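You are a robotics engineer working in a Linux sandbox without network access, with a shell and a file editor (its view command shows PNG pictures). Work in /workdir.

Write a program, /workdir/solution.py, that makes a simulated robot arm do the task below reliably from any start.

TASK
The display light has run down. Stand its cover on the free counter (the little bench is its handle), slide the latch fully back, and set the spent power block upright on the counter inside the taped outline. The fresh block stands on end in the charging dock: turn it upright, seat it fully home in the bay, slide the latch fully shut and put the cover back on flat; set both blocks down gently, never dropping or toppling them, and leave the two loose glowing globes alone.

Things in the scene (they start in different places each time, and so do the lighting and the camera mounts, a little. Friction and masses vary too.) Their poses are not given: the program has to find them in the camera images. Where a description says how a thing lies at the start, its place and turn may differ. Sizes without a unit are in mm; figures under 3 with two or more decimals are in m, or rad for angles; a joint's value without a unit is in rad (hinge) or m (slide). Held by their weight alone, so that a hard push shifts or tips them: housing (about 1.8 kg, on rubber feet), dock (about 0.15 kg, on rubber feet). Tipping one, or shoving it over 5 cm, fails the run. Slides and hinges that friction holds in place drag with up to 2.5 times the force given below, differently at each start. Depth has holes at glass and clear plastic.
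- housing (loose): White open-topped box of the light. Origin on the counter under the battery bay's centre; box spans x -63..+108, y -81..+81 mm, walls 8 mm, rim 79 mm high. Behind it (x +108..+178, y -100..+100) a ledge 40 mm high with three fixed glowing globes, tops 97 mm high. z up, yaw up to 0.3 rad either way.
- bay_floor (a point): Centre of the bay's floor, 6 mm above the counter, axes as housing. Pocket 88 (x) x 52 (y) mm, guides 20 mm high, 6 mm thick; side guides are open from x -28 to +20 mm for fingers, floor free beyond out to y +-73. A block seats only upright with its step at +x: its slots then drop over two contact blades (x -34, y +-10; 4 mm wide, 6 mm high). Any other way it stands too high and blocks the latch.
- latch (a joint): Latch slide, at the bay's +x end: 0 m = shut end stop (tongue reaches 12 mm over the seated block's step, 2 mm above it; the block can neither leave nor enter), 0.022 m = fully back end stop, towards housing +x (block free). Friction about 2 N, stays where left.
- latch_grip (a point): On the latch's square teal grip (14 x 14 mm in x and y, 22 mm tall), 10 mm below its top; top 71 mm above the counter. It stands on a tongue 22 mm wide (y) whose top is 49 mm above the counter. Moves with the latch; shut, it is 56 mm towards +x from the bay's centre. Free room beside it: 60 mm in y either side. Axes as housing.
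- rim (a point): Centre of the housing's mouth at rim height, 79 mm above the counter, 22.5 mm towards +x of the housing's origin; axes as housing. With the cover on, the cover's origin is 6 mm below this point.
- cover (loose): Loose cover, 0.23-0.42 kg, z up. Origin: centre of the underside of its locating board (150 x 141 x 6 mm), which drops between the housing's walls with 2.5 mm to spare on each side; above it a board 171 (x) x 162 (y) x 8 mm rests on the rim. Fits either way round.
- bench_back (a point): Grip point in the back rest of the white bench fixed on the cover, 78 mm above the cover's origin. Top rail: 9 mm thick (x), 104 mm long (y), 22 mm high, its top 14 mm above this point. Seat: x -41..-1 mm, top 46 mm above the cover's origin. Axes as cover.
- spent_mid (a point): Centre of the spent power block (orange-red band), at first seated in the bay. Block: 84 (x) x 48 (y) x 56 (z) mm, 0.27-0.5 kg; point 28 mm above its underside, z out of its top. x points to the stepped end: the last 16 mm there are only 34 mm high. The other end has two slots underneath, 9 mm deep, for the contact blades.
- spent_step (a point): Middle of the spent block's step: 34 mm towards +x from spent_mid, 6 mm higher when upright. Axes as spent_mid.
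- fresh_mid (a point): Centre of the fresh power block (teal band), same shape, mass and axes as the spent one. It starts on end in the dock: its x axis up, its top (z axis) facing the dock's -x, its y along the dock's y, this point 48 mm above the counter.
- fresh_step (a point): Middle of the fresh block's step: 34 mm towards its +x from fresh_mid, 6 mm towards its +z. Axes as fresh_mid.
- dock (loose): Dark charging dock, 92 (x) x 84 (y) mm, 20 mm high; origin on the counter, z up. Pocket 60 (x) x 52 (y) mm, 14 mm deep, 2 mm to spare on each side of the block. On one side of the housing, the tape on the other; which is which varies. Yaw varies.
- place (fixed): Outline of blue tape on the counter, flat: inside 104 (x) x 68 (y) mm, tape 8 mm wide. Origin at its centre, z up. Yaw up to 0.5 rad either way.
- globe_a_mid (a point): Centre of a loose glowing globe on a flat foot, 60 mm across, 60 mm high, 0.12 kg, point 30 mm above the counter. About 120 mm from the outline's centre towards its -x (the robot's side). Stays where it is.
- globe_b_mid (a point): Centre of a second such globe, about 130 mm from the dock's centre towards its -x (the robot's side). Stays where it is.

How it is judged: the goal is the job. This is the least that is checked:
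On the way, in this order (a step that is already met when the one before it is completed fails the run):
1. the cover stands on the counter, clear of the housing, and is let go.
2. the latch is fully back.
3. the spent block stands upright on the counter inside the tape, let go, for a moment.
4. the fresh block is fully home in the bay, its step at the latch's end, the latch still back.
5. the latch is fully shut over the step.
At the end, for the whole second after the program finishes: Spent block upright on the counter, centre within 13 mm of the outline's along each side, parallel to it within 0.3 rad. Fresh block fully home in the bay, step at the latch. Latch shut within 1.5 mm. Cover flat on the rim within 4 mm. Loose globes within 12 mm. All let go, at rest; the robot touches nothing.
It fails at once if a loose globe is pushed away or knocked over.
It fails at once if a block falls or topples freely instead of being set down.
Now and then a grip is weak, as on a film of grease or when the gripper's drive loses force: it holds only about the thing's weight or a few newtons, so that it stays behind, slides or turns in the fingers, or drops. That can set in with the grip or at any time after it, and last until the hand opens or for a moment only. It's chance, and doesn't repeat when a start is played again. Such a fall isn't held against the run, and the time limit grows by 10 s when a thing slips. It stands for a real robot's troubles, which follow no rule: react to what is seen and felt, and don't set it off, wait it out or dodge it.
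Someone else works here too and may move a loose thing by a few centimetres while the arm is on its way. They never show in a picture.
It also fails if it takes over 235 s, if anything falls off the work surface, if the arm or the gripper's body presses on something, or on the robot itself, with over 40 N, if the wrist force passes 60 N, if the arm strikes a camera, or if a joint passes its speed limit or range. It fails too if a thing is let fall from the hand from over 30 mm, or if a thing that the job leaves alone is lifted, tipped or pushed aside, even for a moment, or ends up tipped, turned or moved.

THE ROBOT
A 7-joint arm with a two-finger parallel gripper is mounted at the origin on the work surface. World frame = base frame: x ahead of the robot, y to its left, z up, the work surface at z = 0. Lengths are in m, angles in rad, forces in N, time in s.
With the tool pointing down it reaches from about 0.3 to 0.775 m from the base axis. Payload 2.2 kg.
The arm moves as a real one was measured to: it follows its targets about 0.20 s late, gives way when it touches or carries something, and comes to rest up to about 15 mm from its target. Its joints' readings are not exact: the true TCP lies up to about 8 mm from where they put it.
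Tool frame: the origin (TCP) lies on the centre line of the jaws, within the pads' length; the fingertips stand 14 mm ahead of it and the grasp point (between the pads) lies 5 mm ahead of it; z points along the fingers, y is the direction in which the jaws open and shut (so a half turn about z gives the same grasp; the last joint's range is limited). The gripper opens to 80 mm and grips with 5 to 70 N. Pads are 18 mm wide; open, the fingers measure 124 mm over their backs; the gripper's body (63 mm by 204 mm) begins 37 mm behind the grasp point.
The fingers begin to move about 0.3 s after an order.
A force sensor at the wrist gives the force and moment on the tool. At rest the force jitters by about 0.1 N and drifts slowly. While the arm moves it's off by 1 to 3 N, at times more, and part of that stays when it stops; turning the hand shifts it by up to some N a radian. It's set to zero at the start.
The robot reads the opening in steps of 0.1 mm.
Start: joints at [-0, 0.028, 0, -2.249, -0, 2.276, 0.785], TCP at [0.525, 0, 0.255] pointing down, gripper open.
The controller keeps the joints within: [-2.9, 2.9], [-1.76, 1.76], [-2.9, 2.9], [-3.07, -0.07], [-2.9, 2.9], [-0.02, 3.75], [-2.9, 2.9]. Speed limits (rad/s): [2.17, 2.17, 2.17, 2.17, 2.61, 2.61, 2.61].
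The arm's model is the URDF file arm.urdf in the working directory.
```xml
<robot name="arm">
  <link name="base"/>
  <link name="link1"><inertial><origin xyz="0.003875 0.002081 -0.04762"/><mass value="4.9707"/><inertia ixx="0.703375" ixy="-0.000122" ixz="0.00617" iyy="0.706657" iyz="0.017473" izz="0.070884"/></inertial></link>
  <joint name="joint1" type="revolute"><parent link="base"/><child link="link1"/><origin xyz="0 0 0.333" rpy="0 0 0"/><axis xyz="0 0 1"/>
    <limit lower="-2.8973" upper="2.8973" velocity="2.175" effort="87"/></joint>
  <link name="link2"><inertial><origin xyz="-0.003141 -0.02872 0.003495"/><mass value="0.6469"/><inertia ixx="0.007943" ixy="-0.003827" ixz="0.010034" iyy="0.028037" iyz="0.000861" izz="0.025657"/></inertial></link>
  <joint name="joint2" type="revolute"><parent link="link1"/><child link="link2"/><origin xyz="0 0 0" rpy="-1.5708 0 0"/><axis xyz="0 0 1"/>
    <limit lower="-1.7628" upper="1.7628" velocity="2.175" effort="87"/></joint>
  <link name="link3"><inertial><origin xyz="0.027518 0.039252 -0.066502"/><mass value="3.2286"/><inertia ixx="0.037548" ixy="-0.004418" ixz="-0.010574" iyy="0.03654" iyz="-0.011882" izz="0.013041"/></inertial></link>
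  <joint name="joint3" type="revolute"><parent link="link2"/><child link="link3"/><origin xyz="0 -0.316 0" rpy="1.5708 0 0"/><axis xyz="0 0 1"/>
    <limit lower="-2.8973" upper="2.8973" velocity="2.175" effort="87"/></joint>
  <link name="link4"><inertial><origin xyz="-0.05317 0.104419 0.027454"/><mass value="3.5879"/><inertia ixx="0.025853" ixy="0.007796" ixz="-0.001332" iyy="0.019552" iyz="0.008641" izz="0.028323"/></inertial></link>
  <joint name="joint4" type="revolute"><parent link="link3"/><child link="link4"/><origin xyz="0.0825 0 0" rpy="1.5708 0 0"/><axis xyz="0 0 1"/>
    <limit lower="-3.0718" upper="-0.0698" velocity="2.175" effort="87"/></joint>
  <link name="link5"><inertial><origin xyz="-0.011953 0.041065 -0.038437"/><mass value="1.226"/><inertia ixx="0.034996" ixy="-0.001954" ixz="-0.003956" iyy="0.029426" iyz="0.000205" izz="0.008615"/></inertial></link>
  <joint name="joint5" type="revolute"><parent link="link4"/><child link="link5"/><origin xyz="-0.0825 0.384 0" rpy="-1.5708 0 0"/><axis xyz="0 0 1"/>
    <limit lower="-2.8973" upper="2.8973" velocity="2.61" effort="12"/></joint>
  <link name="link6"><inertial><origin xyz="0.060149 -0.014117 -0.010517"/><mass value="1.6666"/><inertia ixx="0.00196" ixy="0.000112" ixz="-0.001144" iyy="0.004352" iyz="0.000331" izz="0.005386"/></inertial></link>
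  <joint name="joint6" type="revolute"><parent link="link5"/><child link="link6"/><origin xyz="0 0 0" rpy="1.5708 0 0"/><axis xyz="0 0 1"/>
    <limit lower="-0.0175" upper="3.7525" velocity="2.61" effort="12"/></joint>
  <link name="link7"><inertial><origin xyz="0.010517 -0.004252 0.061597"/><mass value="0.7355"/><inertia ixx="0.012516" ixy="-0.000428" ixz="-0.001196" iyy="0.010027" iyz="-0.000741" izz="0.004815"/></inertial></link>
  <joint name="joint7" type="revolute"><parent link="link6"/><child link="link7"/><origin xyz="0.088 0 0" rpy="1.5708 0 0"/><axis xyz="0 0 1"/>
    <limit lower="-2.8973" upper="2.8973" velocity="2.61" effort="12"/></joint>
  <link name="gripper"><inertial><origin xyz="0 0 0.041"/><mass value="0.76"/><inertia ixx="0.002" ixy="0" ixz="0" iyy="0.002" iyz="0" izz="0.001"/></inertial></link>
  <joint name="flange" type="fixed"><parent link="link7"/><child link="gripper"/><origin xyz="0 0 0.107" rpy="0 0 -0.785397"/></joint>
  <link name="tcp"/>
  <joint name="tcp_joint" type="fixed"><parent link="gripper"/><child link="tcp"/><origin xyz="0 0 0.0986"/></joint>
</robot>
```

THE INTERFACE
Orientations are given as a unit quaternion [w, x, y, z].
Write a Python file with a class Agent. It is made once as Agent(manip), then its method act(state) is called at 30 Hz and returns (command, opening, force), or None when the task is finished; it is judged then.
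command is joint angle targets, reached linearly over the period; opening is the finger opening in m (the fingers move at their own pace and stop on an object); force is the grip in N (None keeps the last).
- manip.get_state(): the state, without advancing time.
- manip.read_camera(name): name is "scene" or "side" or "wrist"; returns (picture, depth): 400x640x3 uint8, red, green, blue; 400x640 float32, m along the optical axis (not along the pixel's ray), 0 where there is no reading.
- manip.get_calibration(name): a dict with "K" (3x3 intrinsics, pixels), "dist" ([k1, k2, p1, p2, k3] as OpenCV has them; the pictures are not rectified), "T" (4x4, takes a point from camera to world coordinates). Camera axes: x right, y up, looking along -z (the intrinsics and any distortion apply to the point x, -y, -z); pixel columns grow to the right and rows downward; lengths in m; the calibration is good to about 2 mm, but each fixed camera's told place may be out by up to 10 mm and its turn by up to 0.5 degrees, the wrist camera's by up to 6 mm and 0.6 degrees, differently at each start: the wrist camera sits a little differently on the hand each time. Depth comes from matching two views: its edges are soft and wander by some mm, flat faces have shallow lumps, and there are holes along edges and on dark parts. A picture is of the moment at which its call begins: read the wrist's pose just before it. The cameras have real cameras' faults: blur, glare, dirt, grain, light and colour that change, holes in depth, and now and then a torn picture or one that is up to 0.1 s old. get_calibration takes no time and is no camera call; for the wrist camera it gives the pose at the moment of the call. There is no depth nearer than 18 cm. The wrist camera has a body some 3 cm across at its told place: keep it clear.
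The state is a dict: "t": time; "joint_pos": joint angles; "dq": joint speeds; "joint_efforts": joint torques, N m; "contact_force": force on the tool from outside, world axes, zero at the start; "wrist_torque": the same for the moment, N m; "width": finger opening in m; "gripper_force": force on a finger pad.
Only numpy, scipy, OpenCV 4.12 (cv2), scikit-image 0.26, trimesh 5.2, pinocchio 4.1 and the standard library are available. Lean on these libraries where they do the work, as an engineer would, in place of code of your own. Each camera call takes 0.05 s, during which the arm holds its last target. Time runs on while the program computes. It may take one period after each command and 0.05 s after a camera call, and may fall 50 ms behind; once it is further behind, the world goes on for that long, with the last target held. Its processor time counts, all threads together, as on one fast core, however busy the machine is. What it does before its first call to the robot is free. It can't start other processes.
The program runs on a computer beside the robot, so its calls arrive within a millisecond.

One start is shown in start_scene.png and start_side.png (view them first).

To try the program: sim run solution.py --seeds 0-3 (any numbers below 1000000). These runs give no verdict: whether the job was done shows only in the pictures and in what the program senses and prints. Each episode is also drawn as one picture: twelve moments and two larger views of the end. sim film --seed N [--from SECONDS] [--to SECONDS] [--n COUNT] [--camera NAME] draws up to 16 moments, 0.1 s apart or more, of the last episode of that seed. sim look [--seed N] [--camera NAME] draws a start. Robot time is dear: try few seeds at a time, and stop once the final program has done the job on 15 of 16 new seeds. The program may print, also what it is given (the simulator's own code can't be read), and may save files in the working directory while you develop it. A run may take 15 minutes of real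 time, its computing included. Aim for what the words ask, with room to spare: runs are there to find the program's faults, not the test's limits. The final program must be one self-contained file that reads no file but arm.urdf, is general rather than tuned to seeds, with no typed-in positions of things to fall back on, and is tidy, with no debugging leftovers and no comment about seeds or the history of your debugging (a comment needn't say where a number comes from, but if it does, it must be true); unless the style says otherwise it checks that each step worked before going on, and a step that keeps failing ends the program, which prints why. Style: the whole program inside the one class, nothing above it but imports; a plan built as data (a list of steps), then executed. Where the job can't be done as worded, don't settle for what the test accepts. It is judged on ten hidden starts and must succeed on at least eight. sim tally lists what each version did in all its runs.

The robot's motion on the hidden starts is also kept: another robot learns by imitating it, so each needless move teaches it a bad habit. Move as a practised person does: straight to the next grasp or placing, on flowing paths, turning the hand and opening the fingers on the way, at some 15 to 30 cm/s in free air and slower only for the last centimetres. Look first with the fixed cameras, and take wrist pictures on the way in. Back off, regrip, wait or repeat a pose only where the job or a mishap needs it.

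View /workdir/start_scene.png

View /workdir/start_side.png

```bash
cd /workdir; ls -la; sim --help; sim run --help; sim look --help; sim film --help; nproc; free -g; which python python3; python3 -c "import matplotlib"
```

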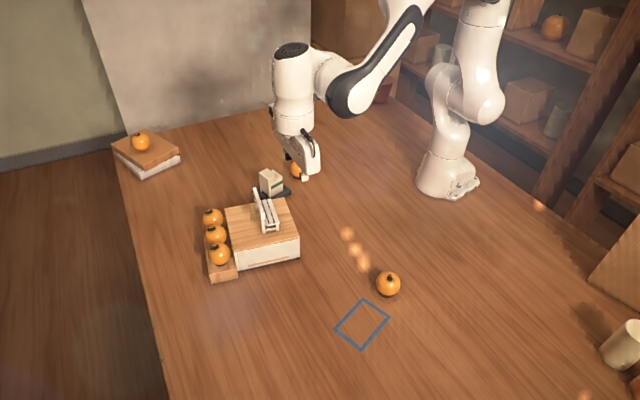

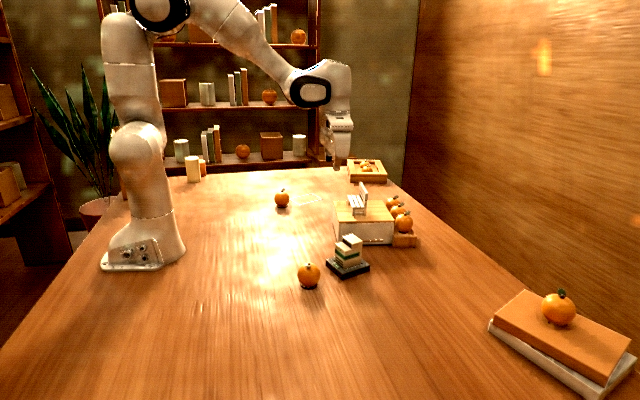

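```text
total 744
drwxr-xr-x  3 agent agent   4096 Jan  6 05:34 .
drwxr-xr-x 23 root  root    4096 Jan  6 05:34 ..
-rw-r--r--  1 agent agent   3571 Jan  1  1970 arm.urdf
drwxr-xr-x  2 agent agent   4096 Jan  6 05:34 pics
-rw-r--r--  1 agent agent 300289 Jan  1  1970 start_scene.png
-rw-r--r--  1 agent agent 439293 Jan  1  1970 start_side.png
usage: sim [-h] {run,look,film,tally} ...

positional arguments:
  {run,look,film,tally}

options:
  -h, --help            show this help message and exit
usage: sim run [-h] [--seeds SEEDS] [--film] program

positional arguments:
  program

options:
  -h, --help     show this help message and exit
  --seeds SEEDS
  --film
usage: sim look [-h] [--seed SEED] [--camera CAMERA]

options:
  -h, --help       show this help message and exit
  --seed SEED
  --camera CAMERA
usage: sim film [-h] [--seed SEED] [--from START] [--to STOP] [--n N]
                [--camera CAMERA]

options:
  -h, --help       show this help message and exit
  --seed SEED
  --from START
  --to STOP
  --n N
  --camera CAMERA
4
               total        used        free      shared  buff/cache   available
Mem:               7           0           7           0           0           7
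Swap:              0           0           0
/bin/python
/bin/python3
Traceback (most recent call last):
  File "<string>", line 1, in <module>
    import matplotlib
ModuleNotFoundError: No module named 'matplotlib'
```

```bash
cd /workdir; mkdir -p data; cat > cap.py <<'E'
import numpy as np, pickle, time, os
class Agent:
    def __init__(s,m): s.m=m; s.n=0
    def act(s,st):
        d={'st':st}
        for c in ('scene','side','wrist'):
            d[c]=[ (s.m.get_calibration(c),)+tuple(s.m.read_camera(c)) for _ in range(3)]
        k=len(os.listdir('data'))
        pickle.dump(d,open('data/cap_%d_%d.pkl'%(time.time()*1000,os.getpid()),'wb'))
        print(st); 
        for c in ('scene','side','wrist'): print(c,d[c][0][0])
        return None
E
time sim run cap.py --seeds 0-5; ls -la data pics; sim tally
```

```text
seed 0: ran (1.75 s)
  peaks (forces smoothed over 0.04 s; joint_speed as a share of its limit): {'wrist_N': 0.06, 'joint_speed': 0.0}
  printed:
    {'t': 0.0, 'joint_pos': array([-1.01854628e-04,  2.88086127e-02,  1.03913739e-04, -2.24954539e+00,
           -5.00744104e-08,  2.27628331e+00,  7.85403684e-01]), 'dq': array([-0.00129815, -0.000597  , -0.00083355,  0.00018929,  0.00088455,
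            0.00219522,  0.00022658]), 'joint_efforts': array([-3.16120422e-02, -2.94136219e+01,  4.08230633e-02,  2.11304892e+01,
            4.74506554e-01,  2.33502955e+00,  1.07077300e-02]), 'contact_force': array([0., 0., 0.]), 'wrist_torque': array([-0.00390947, -0.00252879, -0.00588047]), 'gripper_force': 0.0, 'width': 0.080484}
    scene {'K': array([[388.57,   0.  , 314.81],
           [  0.  , 388.52, 204.15],
           [  0.  ,   0.  ,   1.  ]]), 'dist': array([-0.04981,  0.05189, -0.00034,  0.00079, -0.01515]), 'T': array([[-0.89049551, -0.30809174,  0.33480923,  0.83860445],
           [ 0.45486827, -0.61998435,  0.63930765,  0.71125739],
           [ 0.01061108,  0.72159469,  0.69223443,  0.84390602],
           [ 0.        ,  0.        ,  0.        ,  1.        ]])}
    side {'K': array([[360.09444444,   0.        , 323.37777778],
           [  0.        , 359.63888889, 199.73888889],
           [  0.        ,   0.        ,   1.        ]]), 'dist': array([-0.0562 ,  0.06441,  0.0006 ,  0.00081, -0.02084]), 'T': array([[ 0.96487364,  0.09299231, -0.2457057 ,  0.21986718],
           [-0.26265164,  0.36189579, -0.89445265, -1.00935477],
           [ 0.00574264,  0.92756879,  0.37360829,  0.53640544],
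           [ 0.        ,  0.        ,  0.        ,  1.        ]])}
    wrist {'K': array([[489.59,   0.  , 316.41],
           [  0.  , 489.59, 177.19],
           [  0.  ,   0.  ,   1.  ]]), 'dist': array([0., 0., 0., 0., 0.]), 'T': array([[-8.98377409e-05,  9.33742572e-01,  3.57945248e-01,
             6.02229468e-01],
           [-9.99999964e-01, -1.73886359e-04,  2.02621376e-04,
             1.84716286e-02],
           [ 2.51438001e-04, -3.57945217e-01,  9.33742554e-01,
             3.32794507e-01],
           [ 0.00000000e+00,  0.00000000e+00,  0.00000000e+00,
             1.00000000e+00]])}
seed 1: ran (1.75 s)
  peaks (forces smoothed over 0.04 s; joint_speed as a share of its limit): {'wrist_N': 0.06, 'joint_speed': 0.0}
  printed:
    {'t': 0.0, 'joint_pos': array([-9.94737438e-05,  2.88107947e-02,  1.00593384e-04, -2.24954776e+00,
            6.22496103e-07,  2.27628961e+00,  7.85398978e-01]), 'dq': array([-0.00111348, -0.000128  ,  0.00157587,  0.00128181,  0.00104307,
            0.00123663,  0.00058838]), 'joint_efforts': array([-2.71747022e-02, -2.93806039e+01,  5.66960312e-02,  2.11697934e+01,
            5.03918590e-01,  2.34771078e+00,  1.01907566e-02]), 'contact_force': array([0., 0., 0.]), 'wrist_torque': array([ 0.00580291, -0.01327678,  0.00392807]), 'gripper_force': 0.0, 'width': 0.080484}
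    scene {'K': array([[388.57,   0.  , 314.81],
           [  0.  , 388.52, 204.15],
           [  0.  ,   0.  ,   1.  ]]), 'dist': array([-0.04981,  0.05189, -0.00034,  0.00079, -0.01515]), 'T': array([[-0.88178165, -0.32154014,  0.34506964,  0.84312833],
           [ 0.47162681, -0.60948429,  0.63725745,  0.69101201],
           [ 0.00541067,  0.72466602,  0.68907901,  0.8017006 ],
           [ 0.        ,  0.        ,  0.        ,  1.        ]])}
    side {'K': array([[360.09444444,   0.        , 323.37777778],
           [  0.        , 359.63888889, 199.73888889],
           [  0.        ,   0.        ,   1.        ]]), 'dist': array([-0.0562 ,  0.06441,  0.0006 ,  0.00081, -0.02084]), 'T': array([[ 0.96066237,  0.13109671, -0.24482948,  0.21954547],
           [-0.27643921,  0.36685501, -0.88825603, -0.99544167],
           [-0.02663052,  0.9209946 ,  0.38866407,  0.55130449],
           [ 0.        ,  0.        ,  0.        ,  1.        ]])}
    wrist {'K': array([[489.59,   0.  , 316.41],
           [  0.  , 489.59, 177.19],
           [  0.  ,   0.  ,   1.  ]]), 'dist': array([0., 0., 0., 0., 0.]), 'T': array([[-8.98377410e-05,  9.33742572e-01,  3.57945248e-01,
             6.02229143e-01],
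           [-9.99999964e-01, -1.73886359e-04,  2.02621376e-04,
             1.84684365e-02],
           [ 2.51438001e-04, -3.57945217e-01,  9.33742554e-01,
             3.32794560e-01],
           [ 0.00000000e+00,  0.00000000e+00,  0.00000000e+00,
             1.00000000e+00]])}
seed 2: ran (1.75 s)
  peaks (forces smoothed over 0.04 s; joint_speed as a share of its limit): {'wrist_N': 0.06, 'joint_speed': 0.0}
  printed:
    {'t': 0.0, 'joint_pos': array([-9.62690780e-05,  2.88108762e-02,  1.02124672e-04, -2.24954561e+00,
           -1.96784873e-06,  2.27629152e+00,  7.85400565e-01]), 'dq': array([ 0.00075198,  0.00037588,  0.00096917, -0.00073139,  0.00088717,
            0.00059224,  0.00019801]), 'joint_efforts': array([-3.22077000e-02, -2.94109107e+01,  7.34798358e-03,  2.11301290e+01,
            4.83552194e-01,  2.33727044e+00, -2.50064831e-02]), 'contact_force': array([0., 0., 0.]), 'wrist_torque': array([ 0.00146144,  0.00762444, -0.00415256]), 'gripper_force': 0.0, 'width': 0.080484}
    scene {'K': array([[388.57,   0.  , 314.81],
           [  0.  , 388.52, 204.15],
           [  0.  ,   0.  ,   1.  ]]), 'dist': array([-0.04981,  0.05189, -0.00034,  0.00079, -0.01515]), 'T': array([[-0.88306277, -0.33096795,  0.33265653,  0.85663098],
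           [ 0.4689016 , -0.59485703,  0.65289846,  0.72063723],
           [-0.01820538,  0.7325335 ,  0.6804875 ,  0.8257094 ],
           [ 0.        ,  0.        ,  0.        ,  1.        ]])}
    side {'K': array([[360.09444444,   0.        , 323.37777778],
           [  0.        , 359.63888889, 199.73888889],
           [  0.        ,   0.        ,   1.        ]]), 'dist': array([-0.0562 ,  0.06441,  0.0006 ,  0.00081, -0.02084]), 'T': array([[ 0.96076743,  0.09972129, -0.25880805,  0.21692552],
           [-0.27699768,  0.39236044, -0.87711206, -0.98904623],
           [ 0.01407929,  0.91438993,  0.4045897 ,  0.57376862],
           [ 0.        ,  0.        ,  0.        ,  1.        ]])}
    wrist {'K': array([[489.59,   0.  , 316.41],
           [  0.  , 489.59, 177.19],
           [  0.  ,   0.  ,   1.  ]]), 'dist': array([0., 0., 0., 0., 0.]), 'T': array([[-8.98377410e-05,  9.33742572e-01,  3.57945248e-01,
             6.02230583e-01],
           [-9.99999964e-01, -1.73886359e-04,  2.02621376e-04,
             1.84638637e-02],
           [ 2.51438001e-04, -3.57945217e-01,  9.33742554e-01,
             3.32794819e-01],
           [ 0.00000000e+00,  0.00000000e+00,  0.00000000e+00,
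             1.00000000e+00]])}
seed 3: ran (1.75 s)
  peaks (forces smoothed over 0.04 s; joint_speed as a share of its limit): {'wrist_N': 0.06, 'joint_speed': 0.0}
  printed:
    {'t': 0.0, 'joint_pos': array([-9.85782514e-05,  2.88104478e-02,  9.97466595e-05, -2.24954588e+00,
            3.82691356e-06,  2.27628836e+00,  7.85401316e-01]), 'dq': array([ 9.27697081e-05,  6.25124289e-04, -3.68724655e-05, -4.37352356e-04,
            2.75331752e-04, -4.90379126e-04,  3.33184644e-05]), 'joint_efforts': array([ 1.31420065e-03, -2.93968109e+01,  2.45863301e-02,  2.10999752e+01,
            4.82693785e-01,  2.35643492e+00,  1.70817594e-02]), 'contact_force': array([0., 0., 0.]), 'wrist_torque': array([-0.00386209, -0.005369  , -0.00821013]), 'gripper_force': 0.0, 'width': 0.080484}
    scene {'K': array([[388.57,   0.  , 314.81],
           [  0.  , 388.52, 204.15],
           [  0.  ,   0.  ,   1.  ]]), 'dist': array([-0.04981,  0.05189, -0.00034,  0.00079, -0.01515]), 'T': array([[-0.88546541, -0.32294533,  0.33415165,  0.85715635],
           [ 0.46464416, -0.60360685,  0.64789241,  0.70609986],
           [-0.0075376 ,  0.72894793,  0.68452765,  0.82727385],
           [ 0.        ,  0.        ,  0.        ,  1.        ]])}
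    side {'K': array([[360.09444444,   0.        , 323.37777778],
           [  0.        , 359.63888889, 199.73888889],
           [  0.        ,   0.        ,   1.        ]]), 'dist': array([-0.0562 ,  0.06441,  0.0006 ,  0.00081, -0.02084]), 'T': array([[ 0.96124753,  0.09266046, -0.25964826,  0.19932431],
           [-0.27538859,  0.36652379, -0.88871899, -0.98166595],
           [ 0.01281815,  0.9257831 ,  0.37783772,  0.53898774],
           [ 0.        ,  0.        ,  0.        ,  1.        ]])}
    wrist {'K': array([[489.59,   0.  , 316.41],
           [  0.  , 489.59, 177.19],
           [  0.  ,   0.  ,   1.  ]]), 'dist': array([0., 0., 0., 0., 0.]), 'T': array([[-8.98377410e-05,  9.33742572e-01,  3.57945248e-01,
             6.02228981e-01],
           [-9.99999964e-01, -1.73886359e-04,  2.02621376e-04,
             1.84693496e-02],
           [ 2.51438001e-04, -3.57945217e-01,  9.33742554e-01,
             3.32794517e-01],
           [ 0.00000000e+00,  0.00000000e+00,  0.00000000e+00,
             1.00000000e+00]])}
seed 4: ran (1.75 s)
  peaks (forces smoothed over 0.04 s; joint_speed as a share of its limit): {'wrist_N': 0.06, 'joint_speed': 0.0}
  printed:
    {'t': 0.0, 'joint_pos': array([-9.89126519e-05,  2.88108949e-02,  1.01452351e-04, -2.24954397e+00,
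            1.11914749e-06,  2.27628819e+00,  7.85396149e-01]), 'dq': array([-4.00402307e-04, -6.34784269e-04, -3.67427752e-04,  4.87131398e-04,
            7.59685435e-04,  2.50500293e-05,  3.00440827e-05]), 'joint_efforts': array([-2.03586088e-02, -2.94376324e+01,  1.25204726e-02,  2.11361842e+01,
            4.67673477e-01,  2.38073799e+00, -3.30050952e-02]), 'contact_force': array([0., 0., 0.]), 'wrist_torque': array([ 0.01524964, -0.01095293,  0.01637637]), 'gripper_force': 0.0, 'width': 0.080484}
    scene {'K': array([[388.57,   0.  , 314.81],
           [  0.  , 388.52, 204.15],
           [  0.  ,   0.  ,   1.  ]]), 'dist': array([-0.04981,  0.05189, -0.00034,  0.00079, -0.01515]), 'T': array([[-0.8736227 , -0.33040732,  0.35723155,  0.85430027],
           [ 0.48658857, -0.58734487,  0.64672836,  0.72997033],
           [-0.00386567,  0.73882136,  0.67389023,  0.83033861],
           [ 0.        ,  0.        ,  0.        ,  1.        ]])}
    side {'K': array([[360.09444444,   0.        , 323.37777778],
           [  0.        , 359.63888889, 199.73888889],
           [  0.        ,   0.        ,   1.        ]]), 'dist': array([-0.0562 ,  0.06441,  0.0006 ,  0.00081, -0.02084]), 'T': array([[ 0.97449993,  0.08834438, -0.20626479,  0.23499385],
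           [-0.22438406,  0.37834503, -0.89805725, -1.023962  ],
           [-0.00129905,  0.92143926,  0.38852027,  0.56595893],
           [ 0.        ,  0.        ,  0.        ,  1.        ]])}
    wrist {'K': array([[489.59,   0.  , 316.41],
           [  0.  , 489.59, 177.19],
           [  0.  ,   0.  ,   1.  ]]), 'dist': array([0., 0., 0., 0., 0.]), 'T': array([[-8.98377410e-05,  9.33742572e-01,  3.57945248e-01,
             6.02228953e-01],
           [-9.99999964e-01, -1.73886359e-04,  2.02621376e-04,
             1.84685896e-02],
           [ 2.51438001e-04, -3.57945217e-01,  9.33742554e-01,
             3.32794534e-01],
           [ 0.00000000e+00,  0.00000000e+00,  0.00000000e+00,
             1.00000000e+00]])}
seed 5: ran (1.75 s)
  peaks (forces smoothed over 0.04 s; joint_speed as a share of its limit): {'wrist_N': 0.06, 'joint_speed': 0.0}
  printed:
    {'t': 0.0, 'joint_pos': array([-9.83988869e-05,  2.88083703e-02,  1.00833270e-04, -2.24954951e+00,
            1.57143433e-06,  2.27628520e+00,  7.85395428e-01]), 'dq': array([-0.00065469, -0.00119343,  0.00059638,  0.0001696 ,  0.00083199,
           -0.00131476, -0.00070216]), 'joint_efforts': array([-6.58687370e-03, -2.94456519e+01,  4.27820146e-02,  2.10847772e+01,
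            4.61715296e-01,  2.32907046e+00,  2.41818864e-02]), 'contact_force': array([0., 0., 0.]), 'wrist_torque': array([-0.00128877,  0.00344963,  0.00552979]), 'gripper_force': 0.0, 'width': 0.080484}
    scene {'K': array([[388.57,   0.  , 314.81],
           [  0.  , 388.52, 204.15],
           [  0.  ,   0.  ,   1.  ]]), 'dist': array([-0.04981,  0.05189, -0.00034,  0.00079, -0.01515]), 'T': array([[-0.90524427, -0.27616442,  0.32290251,  0.8468449 ],
           [ 0.42446198, -0.6219457 ,  0.65803919,  0.70158107],
           [ 0.01910082,  0.73274604,  0.68023408,  0.82811554],
           [ 0.        ,  0.        ,  0.        ,  1.        ]])}
    side {'K': array([[360.09444444,   0.        , 323.37777778],
           [  0.        , 359.63888889, 199.73888889],
           [  0.        ,   0.        ,   1.        ]]), 'dist': array([-0.0562 ,  0.06441,  0.0006 ,  0.00081, -0.02084]), 'T': array([[ 0.95978354,  0.12455899, -0.25159612,  0.20036996],
           [-0.27972617,  0.34816283, -0.89472673, -0.99914477],
           [-0.02384984,  0.92912201,  0.36900336,  0.5589691 ],
           [ 0.        ,  0.        ,  0.        ,  1.        ]])}
    wrist {'K': array([[489.59,   0.  , 316.41],
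           [  0.  , 489.59, 177.19],
           [  0.  ,   0.  ,   1.  ]]), 'dist': array([0., 0., 0., 0., 0.]), 'T': array([[-8.98377410e-05,  9.33742572e-01,  3.57945248e-01,
             6.02230633e-01],
           [-9.99999964e-01, -1.73886359e-04,  2.02621376e-04,
             1.84658934e-02],
           [ 2.51438001e-04, -3.57945217e-01,  9.33742554e-01,
             3.32794787e-01],
           [ 0.00000000e+00,  0.00000000e+00,  0.00000000e+00,
             1.00000000e+00]])}
6 run
data:
total 94544
drwxr-xr-x 2 agent agent     4096 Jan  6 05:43 .
drwxr-xr-x 4 agent agent     4096 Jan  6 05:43 ..
-rw-r--r-- 1 agent agent 16132690 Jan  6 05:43 cap_1799214216700_928.pkl
-rw-r--r-- 1 agent agent 16132690 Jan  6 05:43 cap_1799214216940_929.pkl
-rw-r--r-- 1 agent agent 16132690 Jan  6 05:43 cap_1799214217266_927.pkl
-rw-r--r-- 1 agent agent 16132690 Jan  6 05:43 cap_1799214218021_932.pkl
-rw-r--r-- 1 agent agent 16132690 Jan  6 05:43 cap_1799214225182_2796.pkl
-rw-r--r-- 1 agent agent 16132690 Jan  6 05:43 cap_1799214225545_2766.pkl

pics:
total 8
drwxr-xr-x 2 agent agent 4096 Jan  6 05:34 .
drwxr-xr-x 4 agent agent 4096 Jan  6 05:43 ..
version 1, cap.py: 6 runs, on seeds 0-5; peak wrist force 0 N, highest fall 0 mm, largest shift of a thing to be left alone 0 mm
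The program as it stands hasn't run.

real	0m18.988s
user	0m0.036s
sys	0m0.004s
```

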